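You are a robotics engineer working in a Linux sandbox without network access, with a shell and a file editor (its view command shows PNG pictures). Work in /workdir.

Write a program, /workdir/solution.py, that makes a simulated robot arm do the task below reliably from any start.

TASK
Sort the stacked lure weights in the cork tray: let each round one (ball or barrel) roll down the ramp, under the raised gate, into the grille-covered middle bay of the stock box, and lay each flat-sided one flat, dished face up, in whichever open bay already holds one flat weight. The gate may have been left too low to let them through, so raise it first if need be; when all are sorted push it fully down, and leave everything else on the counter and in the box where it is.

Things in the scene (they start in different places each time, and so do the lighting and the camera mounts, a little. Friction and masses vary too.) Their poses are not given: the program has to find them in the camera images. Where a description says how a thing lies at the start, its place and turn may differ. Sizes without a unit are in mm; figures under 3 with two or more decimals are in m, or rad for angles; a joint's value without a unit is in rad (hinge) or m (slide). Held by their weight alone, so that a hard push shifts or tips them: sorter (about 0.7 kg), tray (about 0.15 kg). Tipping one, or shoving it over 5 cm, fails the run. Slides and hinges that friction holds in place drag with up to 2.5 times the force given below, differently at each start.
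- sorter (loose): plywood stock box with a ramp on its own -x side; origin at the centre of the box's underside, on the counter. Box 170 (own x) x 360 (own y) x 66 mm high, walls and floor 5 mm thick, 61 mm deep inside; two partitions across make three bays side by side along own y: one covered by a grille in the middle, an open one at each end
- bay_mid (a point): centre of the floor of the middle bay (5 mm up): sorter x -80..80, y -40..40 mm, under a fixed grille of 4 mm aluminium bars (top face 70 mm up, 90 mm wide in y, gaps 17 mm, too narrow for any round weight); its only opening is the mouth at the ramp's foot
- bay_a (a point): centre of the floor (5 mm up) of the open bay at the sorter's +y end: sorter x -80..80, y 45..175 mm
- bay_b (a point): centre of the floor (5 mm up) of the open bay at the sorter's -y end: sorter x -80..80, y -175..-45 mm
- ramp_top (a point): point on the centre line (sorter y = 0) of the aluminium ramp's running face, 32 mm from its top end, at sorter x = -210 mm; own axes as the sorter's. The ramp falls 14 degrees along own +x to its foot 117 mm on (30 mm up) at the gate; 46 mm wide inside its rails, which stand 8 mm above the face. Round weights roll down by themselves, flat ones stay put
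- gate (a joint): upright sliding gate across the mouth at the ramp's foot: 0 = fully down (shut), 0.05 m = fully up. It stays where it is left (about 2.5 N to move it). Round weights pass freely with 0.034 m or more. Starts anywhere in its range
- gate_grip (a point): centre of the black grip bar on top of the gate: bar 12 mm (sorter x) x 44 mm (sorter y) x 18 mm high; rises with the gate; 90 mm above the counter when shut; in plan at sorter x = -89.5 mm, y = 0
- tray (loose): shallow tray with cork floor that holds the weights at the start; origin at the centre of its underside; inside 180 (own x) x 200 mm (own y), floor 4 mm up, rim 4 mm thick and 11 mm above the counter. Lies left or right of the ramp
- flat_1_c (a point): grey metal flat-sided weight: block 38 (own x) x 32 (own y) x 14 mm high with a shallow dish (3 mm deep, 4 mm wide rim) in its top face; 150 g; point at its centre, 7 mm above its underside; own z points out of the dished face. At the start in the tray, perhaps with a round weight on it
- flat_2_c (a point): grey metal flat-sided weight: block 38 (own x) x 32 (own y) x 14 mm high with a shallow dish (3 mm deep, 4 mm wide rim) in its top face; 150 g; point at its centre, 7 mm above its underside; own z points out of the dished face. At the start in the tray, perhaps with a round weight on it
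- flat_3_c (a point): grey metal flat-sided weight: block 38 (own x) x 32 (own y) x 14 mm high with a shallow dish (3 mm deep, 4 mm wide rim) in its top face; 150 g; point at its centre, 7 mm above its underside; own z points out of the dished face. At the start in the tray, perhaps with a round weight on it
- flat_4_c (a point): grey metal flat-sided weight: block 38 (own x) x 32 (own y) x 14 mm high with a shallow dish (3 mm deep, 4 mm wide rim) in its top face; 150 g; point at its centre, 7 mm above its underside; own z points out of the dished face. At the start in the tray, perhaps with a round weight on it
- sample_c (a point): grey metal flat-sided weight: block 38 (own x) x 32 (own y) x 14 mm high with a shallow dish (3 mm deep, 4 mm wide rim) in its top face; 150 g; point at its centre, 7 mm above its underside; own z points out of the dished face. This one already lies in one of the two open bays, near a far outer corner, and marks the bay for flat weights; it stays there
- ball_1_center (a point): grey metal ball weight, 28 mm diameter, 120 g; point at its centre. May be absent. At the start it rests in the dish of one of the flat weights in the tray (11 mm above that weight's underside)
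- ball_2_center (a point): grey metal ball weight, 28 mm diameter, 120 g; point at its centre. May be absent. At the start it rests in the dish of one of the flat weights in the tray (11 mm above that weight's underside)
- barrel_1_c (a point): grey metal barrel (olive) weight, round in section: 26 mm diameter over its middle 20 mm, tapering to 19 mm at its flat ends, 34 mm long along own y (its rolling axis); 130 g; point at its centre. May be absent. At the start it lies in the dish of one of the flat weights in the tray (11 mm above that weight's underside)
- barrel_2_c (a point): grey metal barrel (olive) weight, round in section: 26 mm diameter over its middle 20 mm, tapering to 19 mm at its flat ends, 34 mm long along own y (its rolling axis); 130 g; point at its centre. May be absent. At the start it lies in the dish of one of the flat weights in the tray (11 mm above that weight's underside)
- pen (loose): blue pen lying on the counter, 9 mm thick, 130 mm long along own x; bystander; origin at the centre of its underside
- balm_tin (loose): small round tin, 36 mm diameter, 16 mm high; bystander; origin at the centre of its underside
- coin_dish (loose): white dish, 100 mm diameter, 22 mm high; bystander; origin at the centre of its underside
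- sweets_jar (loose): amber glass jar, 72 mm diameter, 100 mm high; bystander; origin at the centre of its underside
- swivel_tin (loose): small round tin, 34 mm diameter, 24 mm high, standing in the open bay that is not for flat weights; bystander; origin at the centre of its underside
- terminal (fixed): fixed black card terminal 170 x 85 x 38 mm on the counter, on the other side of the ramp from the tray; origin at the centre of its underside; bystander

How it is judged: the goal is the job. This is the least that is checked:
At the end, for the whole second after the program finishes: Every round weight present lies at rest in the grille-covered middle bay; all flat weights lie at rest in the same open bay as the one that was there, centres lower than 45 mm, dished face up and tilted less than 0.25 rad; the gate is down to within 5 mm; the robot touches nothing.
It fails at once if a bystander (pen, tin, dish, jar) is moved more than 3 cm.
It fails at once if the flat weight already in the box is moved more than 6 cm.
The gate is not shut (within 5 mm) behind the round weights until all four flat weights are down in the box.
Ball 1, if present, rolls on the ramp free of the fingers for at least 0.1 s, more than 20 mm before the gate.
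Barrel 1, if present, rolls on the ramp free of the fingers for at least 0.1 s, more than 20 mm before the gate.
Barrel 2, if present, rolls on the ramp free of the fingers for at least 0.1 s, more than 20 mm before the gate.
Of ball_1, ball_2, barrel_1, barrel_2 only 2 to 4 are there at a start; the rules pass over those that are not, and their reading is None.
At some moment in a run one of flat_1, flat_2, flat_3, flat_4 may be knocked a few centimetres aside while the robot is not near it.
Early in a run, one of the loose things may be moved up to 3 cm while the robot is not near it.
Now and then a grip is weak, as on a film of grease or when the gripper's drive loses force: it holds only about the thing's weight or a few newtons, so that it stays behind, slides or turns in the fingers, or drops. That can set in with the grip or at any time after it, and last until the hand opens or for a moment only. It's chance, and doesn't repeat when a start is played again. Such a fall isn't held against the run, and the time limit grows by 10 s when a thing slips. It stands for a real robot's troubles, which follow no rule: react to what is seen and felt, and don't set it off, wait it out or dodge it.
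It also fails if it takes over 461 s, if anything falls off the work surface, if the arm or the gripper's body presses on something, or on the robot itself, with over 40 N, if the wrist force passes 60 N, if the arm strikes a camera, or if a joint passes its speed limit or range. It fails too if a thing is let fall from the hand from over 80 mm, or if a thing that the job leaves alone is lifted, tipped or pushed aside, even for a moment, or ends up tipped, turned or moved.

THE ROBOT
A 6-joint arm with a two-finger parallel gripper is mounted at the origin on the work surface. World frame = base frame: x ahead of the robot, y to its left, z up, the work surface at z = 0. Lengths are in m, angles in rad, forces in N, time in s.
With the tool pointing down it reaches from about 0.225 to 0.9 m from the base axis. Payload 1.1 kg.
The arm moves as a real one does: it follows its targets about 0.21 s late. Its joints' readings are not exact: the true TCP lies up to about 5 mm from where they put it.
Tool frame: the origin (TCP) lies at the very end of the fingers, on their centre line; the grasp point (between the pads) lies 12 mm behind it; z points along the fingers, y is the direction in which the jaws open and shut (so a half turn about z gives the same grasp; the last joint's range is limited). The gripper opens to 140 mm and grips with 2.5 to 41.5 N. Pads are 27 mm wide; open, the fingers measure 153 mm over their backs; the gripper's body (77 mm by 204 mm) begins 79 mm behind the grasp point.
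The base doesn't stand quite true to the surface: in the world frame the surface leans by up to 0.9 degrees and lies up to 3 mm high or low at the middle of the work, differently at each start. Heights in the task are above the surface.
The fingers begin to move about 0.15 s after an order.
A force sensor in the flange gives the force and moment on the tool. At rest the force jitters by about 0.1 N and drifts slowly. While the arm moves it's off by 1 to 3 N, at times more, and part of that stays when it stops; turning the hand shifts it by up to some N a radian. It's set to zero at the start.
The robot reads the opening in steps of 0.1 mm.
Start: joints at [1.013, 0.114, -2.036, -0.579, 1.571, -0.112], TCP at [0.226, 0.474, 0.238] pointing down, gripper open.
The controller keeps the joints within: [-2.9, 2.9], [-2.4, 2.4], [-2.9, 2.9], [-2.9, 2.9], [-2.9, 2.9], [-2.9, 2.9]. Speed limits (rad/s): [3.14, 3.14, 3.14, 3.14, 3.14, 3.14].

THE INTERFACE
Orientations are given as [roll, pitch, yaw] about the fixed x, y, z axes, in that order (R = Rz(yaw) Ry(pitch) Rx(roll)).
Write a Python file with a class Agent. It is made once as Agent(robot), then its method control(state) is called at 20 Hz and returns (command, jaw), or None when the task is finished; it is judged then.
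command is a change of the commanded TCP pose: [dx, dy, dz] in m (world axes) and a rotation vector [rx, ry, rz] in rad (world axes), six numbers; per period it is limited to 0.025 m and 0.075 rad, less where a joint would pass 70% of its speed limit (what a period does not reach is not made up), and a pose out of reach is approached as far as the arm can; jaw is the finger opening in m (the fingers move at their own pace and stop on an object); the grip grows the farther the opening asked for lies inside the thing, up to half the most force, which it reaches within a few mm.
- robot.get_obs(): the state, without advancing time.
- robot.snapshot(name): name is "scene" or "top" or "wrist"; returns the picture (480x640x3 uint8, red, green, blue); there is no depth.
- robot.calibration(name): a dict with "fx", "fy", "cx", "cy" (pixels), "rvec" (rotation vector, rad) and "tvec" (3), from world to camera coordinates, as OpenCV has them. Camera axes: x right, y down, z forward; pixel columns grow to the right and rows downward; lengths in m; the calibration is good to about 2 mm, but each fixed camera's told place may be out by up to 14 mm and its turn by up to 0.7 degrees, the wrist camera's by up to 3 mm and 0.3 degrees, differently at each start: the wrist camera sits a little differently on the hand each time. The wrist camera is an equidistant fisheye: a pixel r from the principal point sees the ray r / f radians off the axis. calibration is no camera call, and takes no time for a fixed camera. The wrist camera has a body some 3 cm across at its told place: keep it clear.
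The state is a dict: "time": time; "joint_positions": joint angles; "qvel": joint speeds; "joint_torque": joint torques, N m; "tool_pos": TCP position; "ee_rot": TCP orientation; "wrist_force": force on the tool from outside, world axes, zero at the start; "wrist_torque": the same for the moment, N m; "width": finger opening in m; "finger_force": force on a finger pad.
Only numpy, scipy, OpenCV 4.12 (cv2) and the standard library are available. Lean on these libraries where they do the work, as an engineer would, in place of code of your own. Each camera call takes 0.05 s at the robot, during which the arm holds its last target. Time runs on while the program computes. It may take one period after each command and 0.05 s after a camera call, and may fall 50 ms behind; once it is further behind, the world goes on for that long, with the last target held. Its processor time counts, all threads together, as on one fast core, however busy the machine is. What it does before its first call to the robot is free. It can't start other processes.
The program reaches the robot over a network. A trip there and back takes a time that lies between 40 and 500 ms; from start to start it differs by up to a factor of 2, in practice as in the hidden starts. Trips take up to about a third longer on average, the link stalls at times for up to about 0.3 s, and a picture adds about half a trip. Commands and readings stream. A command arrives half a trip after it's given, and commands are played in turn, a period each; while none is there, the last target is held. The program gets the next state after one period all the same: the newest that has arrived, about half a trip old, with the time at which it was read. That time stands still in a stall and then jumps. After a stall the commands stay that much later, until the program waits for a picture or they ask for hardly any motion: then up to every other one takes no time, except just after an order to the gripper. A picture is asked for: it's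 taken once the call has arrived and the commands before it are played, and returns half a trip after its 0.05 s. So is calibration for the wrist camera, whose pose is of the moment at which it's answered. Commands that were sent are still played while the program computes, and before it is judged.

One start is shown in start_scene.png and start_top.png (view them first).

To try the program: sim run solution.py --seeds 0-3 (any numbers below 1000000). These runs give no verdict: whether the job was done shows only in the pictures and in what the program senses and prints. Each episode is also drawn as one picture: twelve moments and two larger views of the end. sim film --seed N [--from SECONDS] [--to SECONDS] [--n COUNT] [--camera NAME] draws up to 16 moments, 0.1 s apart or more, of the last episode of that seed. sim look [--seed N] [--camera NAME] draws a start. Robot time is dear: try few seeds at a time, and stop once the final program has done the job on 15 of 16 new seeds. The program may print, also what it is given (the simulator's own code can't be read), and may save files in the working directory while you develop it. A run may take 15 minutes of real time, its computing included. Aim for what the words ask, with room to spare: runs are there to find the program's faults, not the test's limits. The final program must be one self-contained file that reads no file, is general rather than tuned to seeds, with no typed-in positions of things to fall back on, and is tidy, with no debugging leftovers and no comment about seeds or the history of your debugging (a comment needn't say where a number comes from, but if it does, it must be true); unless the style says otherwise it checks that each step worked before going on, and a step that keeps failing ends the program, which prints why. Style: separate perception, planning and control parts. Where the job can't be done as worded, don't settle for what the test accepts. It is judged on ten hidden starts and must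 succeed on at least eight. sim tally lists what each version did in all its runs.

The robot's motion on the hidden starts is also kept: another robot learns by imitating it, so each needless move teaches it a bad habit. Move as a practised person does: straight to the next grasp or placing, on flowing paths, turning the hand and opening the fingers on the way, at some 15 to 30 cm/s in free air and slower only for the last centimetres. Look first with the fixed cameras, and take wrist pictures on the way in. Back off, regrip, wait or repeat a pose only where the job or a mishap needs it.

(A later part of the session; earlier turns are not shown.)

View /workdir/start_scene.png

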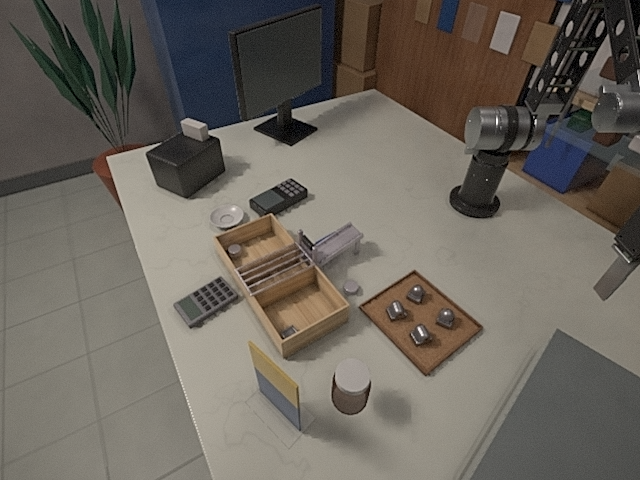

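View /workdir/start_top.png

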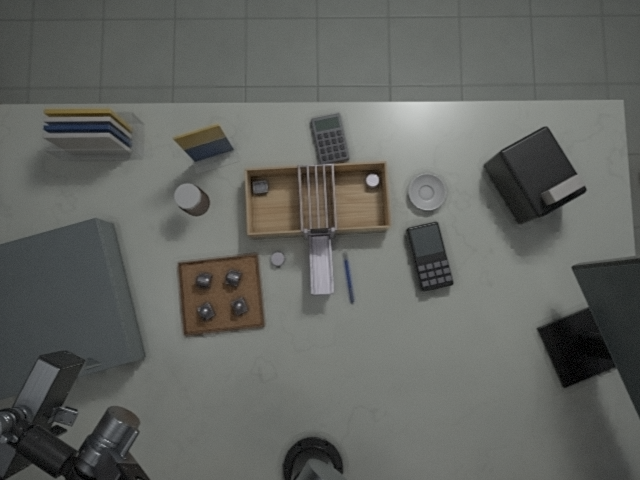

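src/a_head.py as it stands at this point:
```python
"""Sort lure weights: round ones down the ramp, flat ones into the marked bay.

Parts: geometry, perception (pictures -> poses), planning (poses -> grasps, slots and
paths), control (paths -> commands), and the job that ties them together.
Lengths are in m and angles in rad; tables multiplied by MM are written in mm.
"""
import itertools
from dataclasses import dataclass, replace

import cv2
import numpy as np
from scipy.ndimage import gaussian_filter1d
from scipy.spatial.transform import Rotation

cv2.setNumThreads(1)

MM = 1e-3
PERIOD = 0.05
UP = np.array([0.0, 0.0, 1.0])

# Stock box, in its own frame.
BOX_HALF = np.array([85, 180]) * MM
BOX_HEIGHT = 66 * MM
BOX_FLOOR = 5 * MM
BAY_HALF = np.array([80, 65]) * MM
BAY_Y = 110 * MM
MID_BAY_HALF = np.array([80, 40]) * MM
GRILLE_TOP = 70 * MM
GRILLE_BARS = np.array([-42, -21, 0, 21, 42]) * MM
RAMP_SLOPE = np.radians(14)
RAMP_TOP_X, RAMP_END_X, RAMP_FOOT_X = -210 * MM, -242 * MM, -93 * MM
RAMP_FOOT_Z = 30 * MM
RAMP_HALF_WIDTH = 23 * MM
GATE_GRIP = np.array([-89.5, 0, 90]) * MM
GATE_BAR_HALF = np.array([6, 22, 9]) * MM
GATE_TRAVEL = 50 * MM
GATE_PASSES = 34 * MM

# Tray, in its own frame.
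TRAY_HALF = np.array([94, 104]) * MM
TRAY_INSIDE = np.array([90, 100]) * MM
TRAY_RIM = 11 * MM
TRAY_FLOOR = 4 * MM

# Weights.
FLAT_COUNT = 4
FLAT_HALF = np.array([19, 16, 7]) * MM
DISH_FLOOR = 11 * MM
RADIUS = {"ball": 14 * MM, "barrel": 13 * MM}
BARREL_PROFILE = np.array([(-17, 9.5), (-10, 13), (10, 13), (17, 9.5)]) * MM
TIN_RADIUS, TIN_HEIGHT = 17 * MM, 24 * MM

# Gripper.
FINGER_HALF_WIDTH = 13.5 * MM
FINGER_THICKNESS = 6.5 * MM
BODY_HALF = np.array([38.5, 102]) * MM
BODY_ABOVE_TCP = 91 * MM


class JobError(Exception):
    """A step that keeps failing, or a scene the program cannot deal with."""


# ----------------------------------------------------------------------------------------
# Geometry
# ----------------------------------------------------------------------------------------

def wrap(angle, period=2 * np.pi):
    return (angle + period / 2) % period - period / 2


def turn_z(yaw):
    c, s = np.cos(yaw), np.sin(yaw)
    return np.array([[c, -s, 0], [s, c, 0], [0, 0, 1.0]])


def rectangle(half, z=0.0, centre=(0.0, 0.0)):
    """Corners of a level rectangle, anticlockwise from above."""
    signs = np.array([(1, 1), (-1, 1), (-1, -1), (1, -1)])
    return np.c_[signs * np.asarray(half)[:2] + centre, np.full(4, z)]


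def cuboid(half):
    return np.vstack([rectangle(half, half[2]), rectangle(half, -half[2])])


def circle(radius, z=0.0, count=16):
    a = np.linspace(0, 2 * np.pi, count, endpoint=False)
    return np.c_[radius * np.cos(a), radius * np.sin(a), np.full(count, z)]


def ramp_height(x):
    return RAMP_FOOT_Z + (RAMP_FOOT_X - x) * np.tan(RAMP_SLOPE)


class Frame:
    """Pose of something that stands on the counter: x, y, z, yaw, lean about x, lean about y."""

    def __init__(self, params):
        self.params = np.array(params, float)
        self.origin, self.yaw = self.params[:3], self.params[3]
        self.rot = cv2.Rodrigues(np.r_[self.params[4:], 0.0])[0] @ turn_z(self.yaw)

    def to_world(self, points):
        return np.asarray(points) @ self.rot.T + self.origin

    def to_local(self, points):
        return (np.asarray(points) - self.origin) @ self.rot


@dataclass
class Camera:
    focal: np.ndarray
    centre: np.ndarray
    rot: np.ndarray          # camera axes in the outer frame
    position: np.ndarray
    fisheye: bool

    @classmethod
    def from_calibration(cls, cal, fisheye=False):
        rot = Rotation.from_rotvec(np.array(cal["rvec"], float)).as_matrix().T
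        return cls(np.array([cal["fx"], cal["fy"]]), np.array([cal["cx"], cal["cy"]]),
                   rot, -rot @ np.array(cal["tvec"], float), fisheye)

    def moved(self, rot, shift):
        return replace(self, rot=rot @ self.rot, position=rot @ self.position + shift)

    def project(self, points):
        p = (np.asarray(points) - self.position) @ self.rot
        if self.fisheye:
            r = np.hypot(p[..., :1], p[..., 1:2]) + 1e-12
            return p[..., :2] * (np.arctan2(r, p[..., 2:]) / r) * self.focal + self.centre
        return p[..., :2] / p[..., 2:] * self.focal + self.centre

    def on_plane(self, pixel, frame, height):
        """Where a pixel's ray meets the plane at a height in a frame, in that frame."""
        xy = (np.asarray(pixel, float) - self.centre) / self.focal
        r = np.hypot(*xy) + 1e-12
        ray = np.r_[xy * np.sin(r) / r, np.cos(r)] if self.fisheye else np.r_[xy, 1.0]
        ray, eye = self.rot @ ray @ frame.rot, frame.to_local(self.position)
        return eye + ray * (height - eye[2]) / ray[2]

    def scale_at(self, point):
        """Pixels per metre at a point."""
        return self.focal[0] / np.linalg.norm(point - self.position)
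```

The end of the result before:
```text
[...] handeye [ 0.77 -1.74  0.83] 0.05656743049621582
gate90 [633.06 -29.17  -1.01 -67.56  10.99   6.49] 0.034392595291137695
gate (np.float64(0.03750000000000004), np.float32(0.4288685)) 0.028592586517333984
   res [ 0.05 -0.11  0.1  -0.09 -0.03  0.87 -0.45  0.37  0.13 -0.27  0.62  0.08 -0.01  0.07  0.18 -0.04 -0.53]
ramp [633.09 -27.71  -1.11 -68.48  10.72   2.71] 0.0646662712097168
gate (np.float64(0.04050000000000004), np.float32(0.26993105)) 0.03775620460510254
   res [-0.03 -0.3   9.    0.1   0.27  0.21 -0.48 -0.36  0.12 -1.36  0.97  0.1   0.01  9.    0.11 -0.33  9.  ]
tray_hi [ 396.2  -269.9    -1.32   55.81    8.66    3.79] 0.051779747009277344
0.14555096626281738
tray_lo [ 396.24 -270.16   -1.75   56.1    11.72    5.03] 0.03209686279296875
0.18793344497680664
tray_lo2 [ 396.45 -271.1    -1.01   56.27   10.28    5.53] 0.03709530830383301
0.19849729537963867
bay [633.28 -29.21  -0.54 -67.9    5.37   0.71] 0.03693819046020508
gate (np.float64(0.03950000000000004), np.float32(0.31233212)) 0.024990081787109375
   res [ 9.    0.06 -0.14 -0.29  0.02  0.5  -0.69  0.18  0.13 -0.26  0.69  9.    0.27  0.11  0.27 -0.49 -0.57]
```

```bash
cd /workdir; sed -i 's/\[-42, -21, 0, 21, 42\]/[-41.5, -20.75, 0, 20.75, 41.5]/' src/a_head.py
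cat > src/c_plan.py <<'E'

# ----------------------------------------------------------------------------------------
# Planning: grasps, places in the bay, routes
# ----------------------------------------------------------------------------------------

HOVER = 80 * MM             # TCP above the tray for a picture
CARRY = 97 * MM             # TCP above the counter over the box
GATE_HALF = np.array([8, 39]) * MM      # the gate with its posts, in plan
GATE_KEEP_OUT = 86 * MM     # distance the TCP keeps from the gate's middle when passing it
RELEASE_GAP = 6 * MM        # how much wider than a weight the fingers open to let it go


def placed(half, centre, yaw):
    """Plan outline of a rectangle."""
    return (rectangle(half) @ turn_z(yaw).T)[:, :2] + np.asarray(centre)[:2]


def gap(a, b):
    """Separation of two convex plan outlines; negative if they overlap."""
    best = -np.inf
    for p, q in ((a, b), (b, a)):
        along = np.roll(p, -1, 0) - p
        normals = along[:, ::-1] * (1, -1) / np.linalg.norm(along, axis=1, keepdims=True)
        best = max(best, ((q @ normals.T).min(0) - (p * normals).sum(1)).max())
    return best


def as_obstacles(thing):
    """A thing as a list of (plan outline, height of its top)."""
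    top = thing.centre[2] + centre_height(thing.kind)
    if thing.kind in ("ball", "tin"):
        radius = RADIUS.get(thing.kind, TIN_RADIUS)
        return [(circle(1.05 * radius, count=8)[:, :2] + thing.centre[:2], top)]
    half = FLAT_HALF if thing.kind == "flat" else (RADIUS["barrel"], BARREL_PROFILE[-1, 0])
    return [(placed(half, thing.centre, thing.yaw), top)] + (as_obstacles(thing.rider) if thing.rider else [])


def walls(frame, half, top, centre=(0.0, 0.0)):
    """The four walls around a rectangle in a frame, as obstacles."""
    thick, obstacles = 5 * MM, []
    for axis, sign in itertools.product((0, 1), (1, -1)):
        middle, size = np.r_[centre, top], np.array(half) + thick
        middle[axis] += sign * (half[axis] + thick / 2)
        size[axis] = thick / 2
        middle = frame.to_world(middle)
        obstacles.append((placed(size, middle, frame.yaw), middle[2]))
    return obstacles


def gate_obstacle(box):
    top = box.to_world(GATE_GRIP + (GATE_TRAVEL + GATE_BAR_HALF[2]) * UP)
    return placed(GATE_HALF, top, box.yaw), top[2]


def hand_clearance(tcp, yaw, opening, obstacles):
    """Least plan distance from the fingers and the body to whatever reaches up to them."""
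    jaw_axis = turn_z(yaw)[:, 1]
    parts = [(placed(BODY_HALF, tcp, yaw), tcp[2] + BODY_ABOVE_TCP - 5 * MM, 0)]
    for side in (1, -1):
        middle = tcp + side * (opening + FINGER_THICKNESS) / 2 * jaw_axis
        parts.append((placed((FINGER_HALF_WIDTH, FINGER_THICKNESS / 2), middle, yaw), tcp[2] - MM, 0.05))
    return min((gap(part, outline) - taper * (top - bottom) for part, bottom, taper in parts
                for outline, top in obstacles if top > bottom), default=1.0)


@dataclass
class Grasp:
    thing: Thing
    tcp: np.ndarray
    yaw: float
    size: float              # of the thing between the pads
    opening: float           # on the way in
    clearance: float


def nearest_yaw(yaw, reference):
    """The half turn of a grasp that is nearest to the reference."""
    return reference + wrap(yaw - reference, np.pi)


def plan_grasp(thing, obstacles, preferred_yaw):
    """The grasp from above with the least turning that leaves the fingers room.

    Round weights are held a little below their middle, above the flat weight under them;
    barrels by their ends, so that they are let go square to the ramp.
    """
    if thing.kind == "ball":
        ways = [(preferred_yaw + turn, 2 * RADIUS["ball"]) for turn in np.radians(np.arange(-90, 90, 15))]
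    elif thing.kind == "barrel":
        ways = [(thing.yaw, 2 * BARREL_PROFILE[-1, 0])]
    else:
        ways = [(thing.yaw, 2 * FLAT_HALF[1]), (thing.yaw + np.pi / 2, 2 * FLAT_HALF[0])]
    depths = (3 * MM, -1.5 * MM) if thing.kind == "flat" else (6 * MM,)
    best = (np.inf, None)
    for (yaw, size), depth, spare in itertools.product(ways, depths, (14 * MM, 9 * MM, 5 * MM)):
        yaw, tcp = nearest_yaw(yaw, preferred_yaw), thing.centre - depth * UP
        cost = 0.2 * abs(yaw - preferred_yaw) + 200 * (depths[0] - depth) + 40 * (14 * MM - spare)
        cost += 0.2 * (size > 35 * MM)
        if cost < best[0]:
            clearance = hand_clearance(tcp, yaw, size + spare, obstacles)
            cost += 500 * max(0.0, 3 * MM - clearance)
            if cost < best[0]:
                best = (cost, Grasp(thing, tcp, yaw, size, size + spare, clearance))
    return best[1]


def plan_slot(box, side, things, grasp, drop):
    """TCP and yaw to lay the held flat weight on free floor of a bay, `drop` above it.

    The bay fills along the partition from the far end, so that weights already laid stay
    in sight; the hand turns only when that row is full, and stays over the box.
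    """
    obstacles = walls(box, BAY_HALF, BOX_HEIGHT, (0, side * BAY_Y))
    obstacles += [o for thing in things for o in as_obstacles(thing)]
    half = np.array([FLAT_HALF[0] + FLAT_HALF[1] - grasp.size / 2, grasp.size / 2])
    height = BOX_FLOOR + FLAT_HALF[2] + drop + (grasp.tcp - grasp.thing.centre)[2]
    opening, gate = grasp.size + RELEASE_GAP, gate_obstacle(box)
    for room in (5.5 * MM, 3 * MM):
        for turn in (0.0, side * np.pi / 2):
            reach = np.array([half[0], opening / 2 + FINGER_THICKNESS + 3.5 * MM])
            free = BAY_HALF - (reach[::-1] if turn else reach) - room - 0.5 * MM
            ys = BAY_Y + np.arange(-free[1], free[1], 3 * MM)
            ys = ys[::-1] if turn else ys[ys + BODY_HALF[1] < BOX_HALF[1] + 20 * MM]
            for y, x in itertools.product(ys, np.arange(free[0], -free[0], -2 * MM)):
                tcp, yaw = box.to_world([x, side * y, height]), box.yaw + turn
                if any(np.linalg.norm((tcp - t.centre)[:2]) < 32 * MM + room for t in things):
                    continue
                if (hand_clearance(tcp, yaw, opening, [gate]) >= room
                        and all(gap(placed(half, tcp, yaw), o) >= room for o, _ in obstacles)
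                        and hand_clearance(tcp, yaw, opening, obstacles) >= room):
                    return tcp, yaw
    raise JobError("there is no free floor left in the bay")


def detour(start, end, box):
    """Plan points, if any are needed, by which the fingers pass clear of the gate."""
    gate = box.to_world(GATE_GRIP)[:2]
    a, b = start[:2] - gate, end[:2] - gate
    radius = min(GATE_KEEP_OUT, np.linalg.norm(a) - MM, np.linalg.norm(b) - MM)
    along = b - a
    if np.linalg.norm(a + along * np.clip(-a @ along / (along @ along + 1e-9), 0, 1)) >= radius:
        return []
    bearing = np.arctan2(a[1], a[0])
    sweep = wrap(np.arctan2(b[1], b[0]) - bearing)
    first = bearing + np.sign(sweep) * np.arccos(radius / np.linalg.norm(a))
    last = bearing + sweep - np.sign(sweep) * np.arccos(radius / np.linalg.norm(b))
    count = 1 + int(abs(last - first) / 1.0)
    step = (last - first) / count
    angles = first + step * (np.arange(count) + 0.5)
    return list(gate + radius / np.cos(step / 2) * np.c_[np.cos(angles), np.sin(angles)])


def route(start, start_yaw, end, end_yaw, box, lift):
    """Waypoints (x, y, z, yaw) of a transfer: up to `lift`, then across while turning."""
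    points = np.array([start[:2], *detour(start, end, box), end[:2]])
    share = np.cumsum(np.r_[0, np.linalg.norm(np.diff(points, axis=0), axis=1)])
    share /= max(share[-1], 1e-9)
    lift = max(lift, start[2])
    waypoints = np.c_[points, lift + share * (end[2] - lift), start_yaw + share * (end_yaw - start_yaw)]
    waypoints[-1] = np.r_[end, end_yaw]
    return waypoints


def approach(start, end, yaw, clear):
    """Waypoints down to `end`: lined up with it by `clear` above, then straight down."""
    above = np.r_[end[:2], min(start[2], end[2] + clear)]
    return [np.r_[above, yaw], np.r_[end, yaw]]

E
cat > src/d_ctrl.py <<'E'

# ----------------------------------------------------------------------------------------
# Control
# ----------------------------------------------------------------------------------------

SPEED = 0.27                # in free air
ACCELERATION = 0.8
TURN_LENGTH = 0.21          # path length that a radian of turning counts for
SQUEEZE = 10 * MM           # how far inside a thing the fingers are sent to hold it


def rounded(waypoints, radius):
    """A dense path along waypoints, each corner replaced by a parabola."""
    keep = np.r_[True, np.linalg.norm(np.diff(waypoints, axis=0), axis=1) > 0.05 * MM]
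    waypoints = waypoints[keep]
    pieces, u = [waypoints[:1]], np.linspace(0, 1, 14)[:, None]
    for before, corner, after in zip(waypoints, waypoints[1:], waypoints[2:]):
        a, b = (corner + (p - corner) * min(0.49, radius / np.linalg.norm(p - corner))
                for p in (before, after))
        pieces.append((1 - u) ** 2 * a + 2 * u * (1 - u) * corner + u ** 2 * b)
    path = np.vstack(pieces + [waypoints[-1:]])
    length = np.r_[0, np.cumsum(np.linalg.norm(np.diff(path, axis=0), axis=1))]
    s = np.linspace(0, length[-1], int(length[-1] / MM) + 4)
    return s, np.stack([np.interp(s, length, column) for column in path.T], axis=1)


def trajectory(waypoints, speed, end_speed, radius):
    """One pose per period along the waypoints, slowing in bends and for the last centimetres."""
    weights = np.array([1, 1, 1, TURN_LENGTH])
    s, path = rounded(np.array(waypoints) * weights, radius)
    if s[-1] < 0.05 * MM:
        return np.array(waypoints[-1:])
    step = s[1]
    bend = np.linalg.norm(gaussian_filter1d(np.gradient(np.gradient(path[:, :3], step, axis=0), step, axis=0),
                                            3, axis=0), axis=1)
    v = np.minimum(speed, np.sqrt(ACCELERATION / (bend + 1e-6)))
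    v = np.minimum(v, end_speed + 4.0 * np.maximum(s[-1] - s - 5 * MM, 0))
    v[0] = v[-1] = 0
    rise = 2 * ACCELERATION * s
    v = np.sqrt(np.maximum(0, np.minimum(np.minimum.accumulate(v ** 2 - rise) + rise,
                                         np.minimum.accumulate((v ** 2 + rise)[::-1])[::-1] - rise)))
    t = np.r_[0, np.cumsum(2 * step / (v[1:] + v[:-1]))]
    ticks = np.arange(-1, np.ceil(t[-1] / PERIOD) + 3) * PERIOD
    poses = np.stack([np.interp(ticks, t, column) for column in path.T], axis=1) / weights
    return (poses[:-2] + poses[1:-1] + poses[2:])[1:] / 3


class Arm:
    """Streams commands; every motion is a generator that yields one command per period."""

    def __init__(self, state):
        self.state = state
        self.pose = np.r_[state["tool_pos"], state["ee_rot"][2]]     # commanded x, y, z, yaw
        self.jaw = 0.14
        self.hold = None         # the least opening that means the weight is still held

    @property
    def position(self):
        return self.pose[:3]

    @property
    def yaw(self):
        return self.pose[3]

    def lost_grip(self):
        return self.hold is not None and self.state["width"] < self.hold

    def step(self, pose):
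        change, self.pose = pose - self.pose, np.array(pose)
        return np.r_[change[:3], 0, 0, change[3]], self.jaw

    def wait(self, seconds):
        for _ in range(round(seconds / PERIOD)):
            yield self.step(self.pose)

    def move(self, waypoints, speed=SPEED, end_speed=SPEED, radius=0.05, jaw=None, jaw_above=-1.0):
        """Follow waypoints; set the fingers to `jaw` once the TCP is above `jaw_above`.

        Brakes and returns False if a held weight gets lost on the way.
        """
        velocity = np.zeros(4)
        for pose in trajectory([self.pose, *waypoints], speed, end_speed, radius):
            if self.lost_grip():
                for share in (0.8, 0.6, 0.4, 0.2):
                    yield self.step(self.pose + share * velocity)
                return False
            if jaw is not None and self.position[2] > jaw_above:
                self.jaw = jaw
            velocity = pose - self.pose
            yield self.step(pose)
        return True

    def resync(self, state):
        """Take the reading of the resting arm as the commanded pose."""
        self.state = state
        self.pose = np.r_[state["tool_pos"], self.yaw + wrap(state["ee_rot"][2] - self.yaw)]

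    def grip(self, size):
        """Close on a thing of a known size; the opening reached, or None if it is not there."""
        self.jaw = max(size - SQUEEZE, 0.0)
        widths = []
        for _ in range(50):
            yield self.step(self.pose)
            widths.append(self.state["width"])
            if widths[-1] < self.jaw + 1.5 * MM:
                return None
            if self.state["finger_force"] > 8 or (self.state["finger_force"] > 0.3 and np.ptp(widths[-6:]) < 0.2 * MM):
                break
        return widths[-1]

    def release(self, opening):
        self.jaw, self.hold = opening, None
        yield from self.wait(0.3)

E
cat > src/e_job.py <<'E'

# ----------------------------------------------------------------------------------------
# The job
# ----------------------------------------------------------------------------------------

class Job:
    def __init__(self, robot, arm):
        self.robot, self.arm = robot, arm
        self.mount, self.calibrated = None, False
        self.seen = set()

    def say(self, text):
        print(f"{self.arm.state['time']:6.1f} s  {text}")

    def fixed_view(self, name):
        return View(self.robot.snapshot(name), Camera.from_calibration(self.robot.calibration(name)))

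    def wrist_view(self, settle=0.3):
        yield from self.arm.wait(settle)
        image = self.robot.snapshot("wrist")
        state = self.robot.get_obs()
        self.arm.resync(state)
        if not self.calibrated:
            m = calibrate_wrist(image, self.mount, state["width"])
            self.say(f"mount {(m.position-self.mount.position)*1000}")
            self.mount, self.calibrated = m, True
        camera = self.mount.moved(Rotation.from_euler("xyz", state["ee_rot"]).as_matrix(), state["tool_pos"])
        hidden = hand_outlines(self.mount, state["width"])
        if self.arm.hold:
            hidden.append(cv2.convexHull(np.float32(self.mount.project(cuboid(np.array([23, 20, 14]) * MM))))[:, 0])
        return View(image, camera, hidden)

    def retrack(self, view, name):
        model = {"box": box_edges, "tray": tray_edges}[name]
        old = getattr(self, name)
        start = Frame(np.r_[old.params[:4], self.lean])
        sigma = [0.05, 0.05, 1.5 * MM if name in self.seen else 5 * MM, 0.3] + [0.002 if self.seen else 0.008] * 2
        new = track(view, model, start, sigma, 0.045)
        if new is None:
            raise JobError(f"lost {name}")
        self.seen.add(name)
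        self.lean = new.params[4:]
        setattr(self, name, new)
        for t in (self.in_tray if name == "tray" else self.in_bay):
            for u in (t, t.rider):
                if u:
                    u.centre, u.yaw = new.to_world(old.to_local(u.centre)), u.yaw + new.yaw - old.yaw
        self.say(f"{name} {new.params*1000}")

    def survey(self):
        top = self.fixed_view("top")
        scene = self.fixed_view("scene")
        cal = self.robot.calibration("wrist")
        state = self.robot.get_obs()
        rot = Rotation.from_euler("xyz", state["ee_rot"]).as_matrix().T
        self.mount = Camera.from_calibration(cal, True).moved(rot, -rot @ state["tool_pos"])
        box, tray = find_box_and_tray(top)
        level = [0.05, 0.05, 1e-5, 0.3, 1e-5, 1e-5]
        self.box, self.tray = track(top, box_edges, box, level, 0.02), track(top, tray_edges, tray, level, 0.02)
        self.lean = np.zeros(2)
        self.in_tray = find_things(top, self.tray, TRAY_FLOOR, tray_region(top, self.tray), TRAY_KINDS)
        bays = {s: find_things(top, self.box, BOX_FLOOR, bay_region(top, self.box, s), ("flat", "tin")) for s in (1, -1)}
        self.side = max(bays, key=lambda s: sum((t.kind == "flat") - (t.kind == "tin") for t in bays[s]))
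        self.in_bay = [t for t in bays[self.side] if t.kind == "flat"]
        b = track(scene, box_edges, self.box, [.05, .05, .02, .3, .01, .01], 0.05)
        self.gate, q = measure_gate(scene, b)
        self.say(f"gate {self.gate*1000:.1f} {q:.2f} side {self.side} {[[t.kind for t in v] for v in bays.values()]}")

    def gate_point(self, z):
        return self.box.to_world(GATE_GRIP + z * UP)

    def raise_gate(self):
        arm = self.arm
        yaw = self.box.yaw + np.pi / 2
        yield from arm.move([np.r_[self.gate_point(0.085), yaw]])
        view = yield from self.wrist_view()
        self.retrack(view, "box")
        g, q = measure_gate(view, self.box)
        self.say(f"gate {g*1000:.1f} {q:.2f}")
        yaw = self.box.yaw + np.pi / 2
        yield from arm.move(approach(arm.position, self.gate_point(g - 4 * MM), yaw, 0.04), end_speed=0.04, jaw=0.028)
        yield from arm.wait(0.1)
        w = yield from arm.grip(12 * MM)
        self.say(f"grip {w}")
        yield from arm.move([np.r_[self.gate_point(0.043 - 4 * MM), yaw]], speed=0.06)
        yield from arm.wait(0.15)
        yield from arm.release(0.028)

    def look_in_tray(self, settle):
        view = yield from self.wrist_view(settle)
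        self.retrack(view, "tray")
        found = find_things(view, self.tray, TRAY_FLOOR, tray_region(view, self.tray), TRAY_KINDS, self.in_tray)
        def vis(t):
            p = view.camera.project(np.vstack([circle(0.018, 0.007), circle(0.01, 0.025)]) + t.centre)
            return sample(view.clear, p[None], cv2.INTER_NEAREST).mean()
        good = [t for t in found if vis(t) > 0.85]
        kept = [t for t in self.in_tray if vis(t) <= 0.9 and all(np.linalg.norm(t.centre - u.centre) > 0.02 for u in good)]
        self.in_tray = good + kept
        for t in self.in_tray:
            self.say(f"   {t.kind} {t.rider and t.rider.kind} {t.centre*1000} {np.degrees(t.yaw):.0f} {t in good} {getattr(t,'misfit',0):.0f}")
        return good

    def choose(self, among):
        things = [t.rider or t for t in among]
        if any(t.rider or t.kind != "flat" for t in self.in_tray):
            things = [t for t in things if t.kind != "flat"]
        if not things:
            return None
        thing = min(things, key=lambda t: np.linalg.norm((t.centre - self.arm.position)[:2]))
        obstacles = walls(self.tray, TRAY_INSIDE, TRAY_RIM)
        obstacles += [o for t in self.in_tray if t is not thing and t.rider is not thing for o in as_obstacles(t)]
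        return plan_grasp(thing, obstacles, self.box.yaw)

    def run(self):
        arm = self.arm
        self.survey()
        lift = 0.0
        if self.gate < 0.038:
            yield from self.raise_gate()
            lift = 0.175
        first = True
        for _ in range(14):
            if not self.in_tray:
                break
            grasp = self.choose(self.in_tray)
            hover = np.r_[grasp.tcp[:2] - 0.015 * turn_z(grasp.yaw)[:2, 0], self.tray.origin[2] + HOVER]
            jaw = grasp.opening
            if first:
                hover = self.tray.origin + 0.11 * UP - 0.03 * turn_z(grasp.yaw)[:, 0]
                jaw = 0.14 if not self.calibrated else 0.1
            yield from arm.move(route(arm.position, arm.yaw, hover, grasp.yaw, self.box, lift), jaw=jaw, jaw_above=lift - 0.03)
            if first and lift:
                scene = self.fixed_view("scene")
                self.say(f"gate now {measure_gate(scene, track(scene, box_edges, self.box, [.05, .05, .02, .3, .01, .01], 0.05))}")
            else:
                self.fixed_view("top")
            first = False
            good = yield from self.look_in_tray(0)
            grasp = self.choose(good)
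            lift = 0.0
            if grasp is None:
                continue
            thing = grasp.thing
            yield from arm.move(approach(arm.position, grasp.tcp, grasp.yaw, 0.045), end_speed=0.04, jaw=grasp.opening, radius=0.02)
            yield from arm.wait(0.1)
            w = yield from arm.grip(grasp.size)
            self.say(f"grip {thing.kind} {w} clear {grasp.clearance*1000:.1f} F {arm.state['finger_force']:.1f}")
            if w is None or abs(w - grasp.size) > 0.003:
                yield from arm.release(grasp.opening)
                lift = HOVER
                continue
            arm.hold = w - 4 * MM
            self.in_tray = [t for t in self.in_tray if t is not thing]
            for t in self.in_tray:
                if t.rider is thing:
                    t.rider = None
            if thing.kind == "flat":
                ok = yield from self.lay(grasp)
                lift = self.box.origin[2] + CARRY + 0.015
            else:
                ok = yield from self.roll(grasp)
                lift = self.box.origin[2] + 0.115
            if not ok:
                self.say("LOST")
                arm.hold = None
                yield from arm.wait(1)
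                self.fixed_view("top"); self.fixed_view("scene")
                yield from self.wrist_view()
                self.in_tray.append(thing)
        yield from self.shut_gate(lift)

    def roll(self, grasp):
        arm = self.arm
        hover = self.box.to_world([-0.2, 0, 0.122])
        if not (yield from arm.move(route(arm.position, arm.yaw, hover, self.box.yaw, self.box, 0.095))):
            return False
        view = yield from self.wrist_view()
        self.retrack(view, "box")
        self.say(f"gate {measure_gate(view, self.box)}")
        x = -0.205
        tcp = self.box.to_world([x, 0, ramp_height(x) + (14 * MM if grasp.thing.kind == "barrel" else 12 * MM)])
        if not (yield from arm.move(approach(arm.position, tcp, self.box.yaw, 0.03), end_speed=0.04)):
            return False
        yield from arm.wait(0.1)
        yield from arm.release(grasp.size + RELEASE_GAP)
        yield from arm.wait(0.1)
        return True

    def lay(self, grasp):
        arm = self.arm
        tcp, yaw = plan_slot(self.box, self.side, self.in_bay, grasp, 1 * MM)
        hover = np.r_[tcp[:2], self.box.origin[2] + CARRY]
        if not (yield from arm.move(route(arm.position, arm.yaw, hover, yaw, self.box, hover[2] + 0.01))):
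            return False
        view = yield from self.wrist_view()
        self.retrack(view, "box")
        tcp, yaw = plan_slot(self.box, self.side, self.in_bay, grasp, 1 * MM)
        self.say(f"slot {self.box.to_local(tcp)*1000} {yaw:.2f}")
        if not (yield from arm.move(approach(arm.position, tcp, yaw, 0.08), end_speed=0.03, radius=0.01)):
            return False
        yield from arm.wait(0.1)
        yield from arm.release(grasp.size + RELEASE_GAP)
        self.in_bay.append(Thing("flat", tcp + 2 * MM * UP, yaw + (np.pi / 2 if grasp.size > 0.035 else 0)))
        return True

    def shut_gate(self, lift):
        arm = self.arm
        yaw = self.box.yaw + self.side * np.pi / 2
        hover = self.gate_point(0.085)
        yield from arm.move([np.r_[arm.position[:2], hover[2] + 0.005, arm.yaw], np.r_[hover, yaw]], radius=0.04, jaw=0.0, jaw_above=0.09)
        view = yield from self.wrist_view()
        self.retrack(view, "box")
        g, q = measure_gate(view, self.box)
        self.say(f"gate {g*1000:.1f} {q:.2f}")
        f0 = arm.state["wrist_force"].copy()
        yield from arm.move(approach(arm.position, self.gate_point(0.009 + g + 0.004), yaw, 0.02), end_speed=0.04)
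        yield from arm.move([np.r_[self.gate_point(0.009 + 0.003), yaw]], speed=0.05)
        for k in range(10):
            yield from arm.wait(0.9)
            df = arm.state["wrist_force"] - f0
            self.say(f"push cmd {self.box.to_local(arm.position)[2]*1000-99:.2f} read {self.box.to_local(arm.state['tool_pos'])[2]*1000-99:.2f} F {df}")
            if df[2] > 18:
                break
            yield from arm.move([arm.pose - (0, 0, 0.001, 0)], speed=0.01)
        yield from arm.move([arm.pose + (0, 0, 0.05, 0)])
        yield from arm.wait(0.4)


class Agent:
    def __init__(self, robot):
        self.robot, self.arm, self.steps = robot, None, None

    def control(self, state):
        if self.arm is None:
            self.arm = Arm(state)
            self.steps = Job(self.robot, self.arm).run()
        self.arm.state = state
        try:
            return next(self.steps, None)
        except JobError as error:
            print(f"Stopped: {error}")
            return None
E
cat > hooks.py <<'E'

import pickle as _pk, traceback as _tb
np.set_printoptions(precision=1,suppress=True,linewidth=200)
class _Rec:
    def __init__(s,r): s.r=r; s.shots=[]; s.cals={}
    def get_obs(s): return s.r.get_obs()
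    def calibration(s,n):
        c=s.r.calibration(n); s.cals[n]=(c,s.r.get_obs()); return c
    def snapshot(s,n):
        im=s.r.snapshot(n); s.shots.append(dict(cam=n,img=im,st=s.r.get_obs())); return im
_A=Agent
class Agent(_A):
    def __init__(s,robot):
        s.rec=_Rec(robot); s.log=[]; super().__init__(s.rec)
    def control(s,st):
        try: out=super().control(st)
        except Exception:
            print(_tb.format_exc()); out=None
        s.log.append((st,s.arm.pose.copy(),s.arm.jaw))
        if out is None:
            name='data/r_%07d.pkl'%int(abs(s.rec.cals['top'][0]['tvec'][0])*1e7); print(name)
            _pk.dump(dict(shots=s.rec.shots,cals=s.rec.cals,log=s.log),open(name,'wb'))
        return out
E
cat > build.sh <<'E'
cat src/a_head.py src/b_perc.py src/c_plan.py src/d_ctrl.py src/e_job.py > solution.py; cat solution.py hooks.py > dev.py
E
sh build.sh; cat > t5.py <<'E'
exec(open('solution.py').read())
import time
np.set_printoptions(precision=1,suppress=True,linewidth=200)
box=Frame([.63,0,0,0,0,0])
for side in (1,-1):
  T=[Thing('flat',box.to_world([.05,side*.151,.012]),np.pi/2)]
  g=plan_grasp(Thing('flat',np.array([.4,-.3,.011]),.3),[],0)
  for k in range(4):
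    t0=time.time();tcp,yaw=plan_slot(box,side,T,g,.001);T.append(Thing('flat',tcp+.002*UP,yaw));t1=time.time()
    r=route(g.tcp,g.yaw,np.r_[tcp[:2],.097],yaw,box,.107);tr=trajectory([np.r_[g.tcp,g.yaw],*r],SPEED,SPEED,.05)
    L=box.to_local(tr[:,:3]);d=min(gap(placed((.019,.025),p,p[3]),gate_obstacle(box)[0]) for p in tr)
    print(box.to_local(tcp)*1000,yaw,round(t1-t0,3),len(r),len(tr)*.05,round(d*1000),np.abs(np.diff(tr,axis=0)).max(0)*1000)
E
python3 t5.py
```

```text
[55. 80. 10.] 0.0 0.002 3 2.6 18 [ 8.6 11.6 12.1  8.5]
[11. 80. 10.] 0.0 0.005 3 2.5500000000000003 18 [ 8.6 13.1 12.1  9. ]
[-33.  80.  10.] 0.0 0.006 4 2.5500000000000003 18 [ 8.6 12.8 12.1  8.8]
[  1. 148.  10.] 1.5707963267948966 0.019 3 3.0 28 [ 7.8 12.1 12.2 30.1]
[ 55. -80.  10.] 0.0 0.002 2 2.15 64 [10.5  8.1 12.1 11.1]
[ 11. -80.  10.] 0.0 0.005 2 2.0500000000000003 45 [ 9.8  8.9 12.1 12.2]
[-33. -80.  10.] 0.0 0.006 2 1.9500000000000002 24 [ 8.8  9.8 12.1 13.4]
[   1. -148.   10.] -1.5707963267948966 0.022 2 2.5500000000000003 90 [ 6.5  4.3 12.7 52.6]
```

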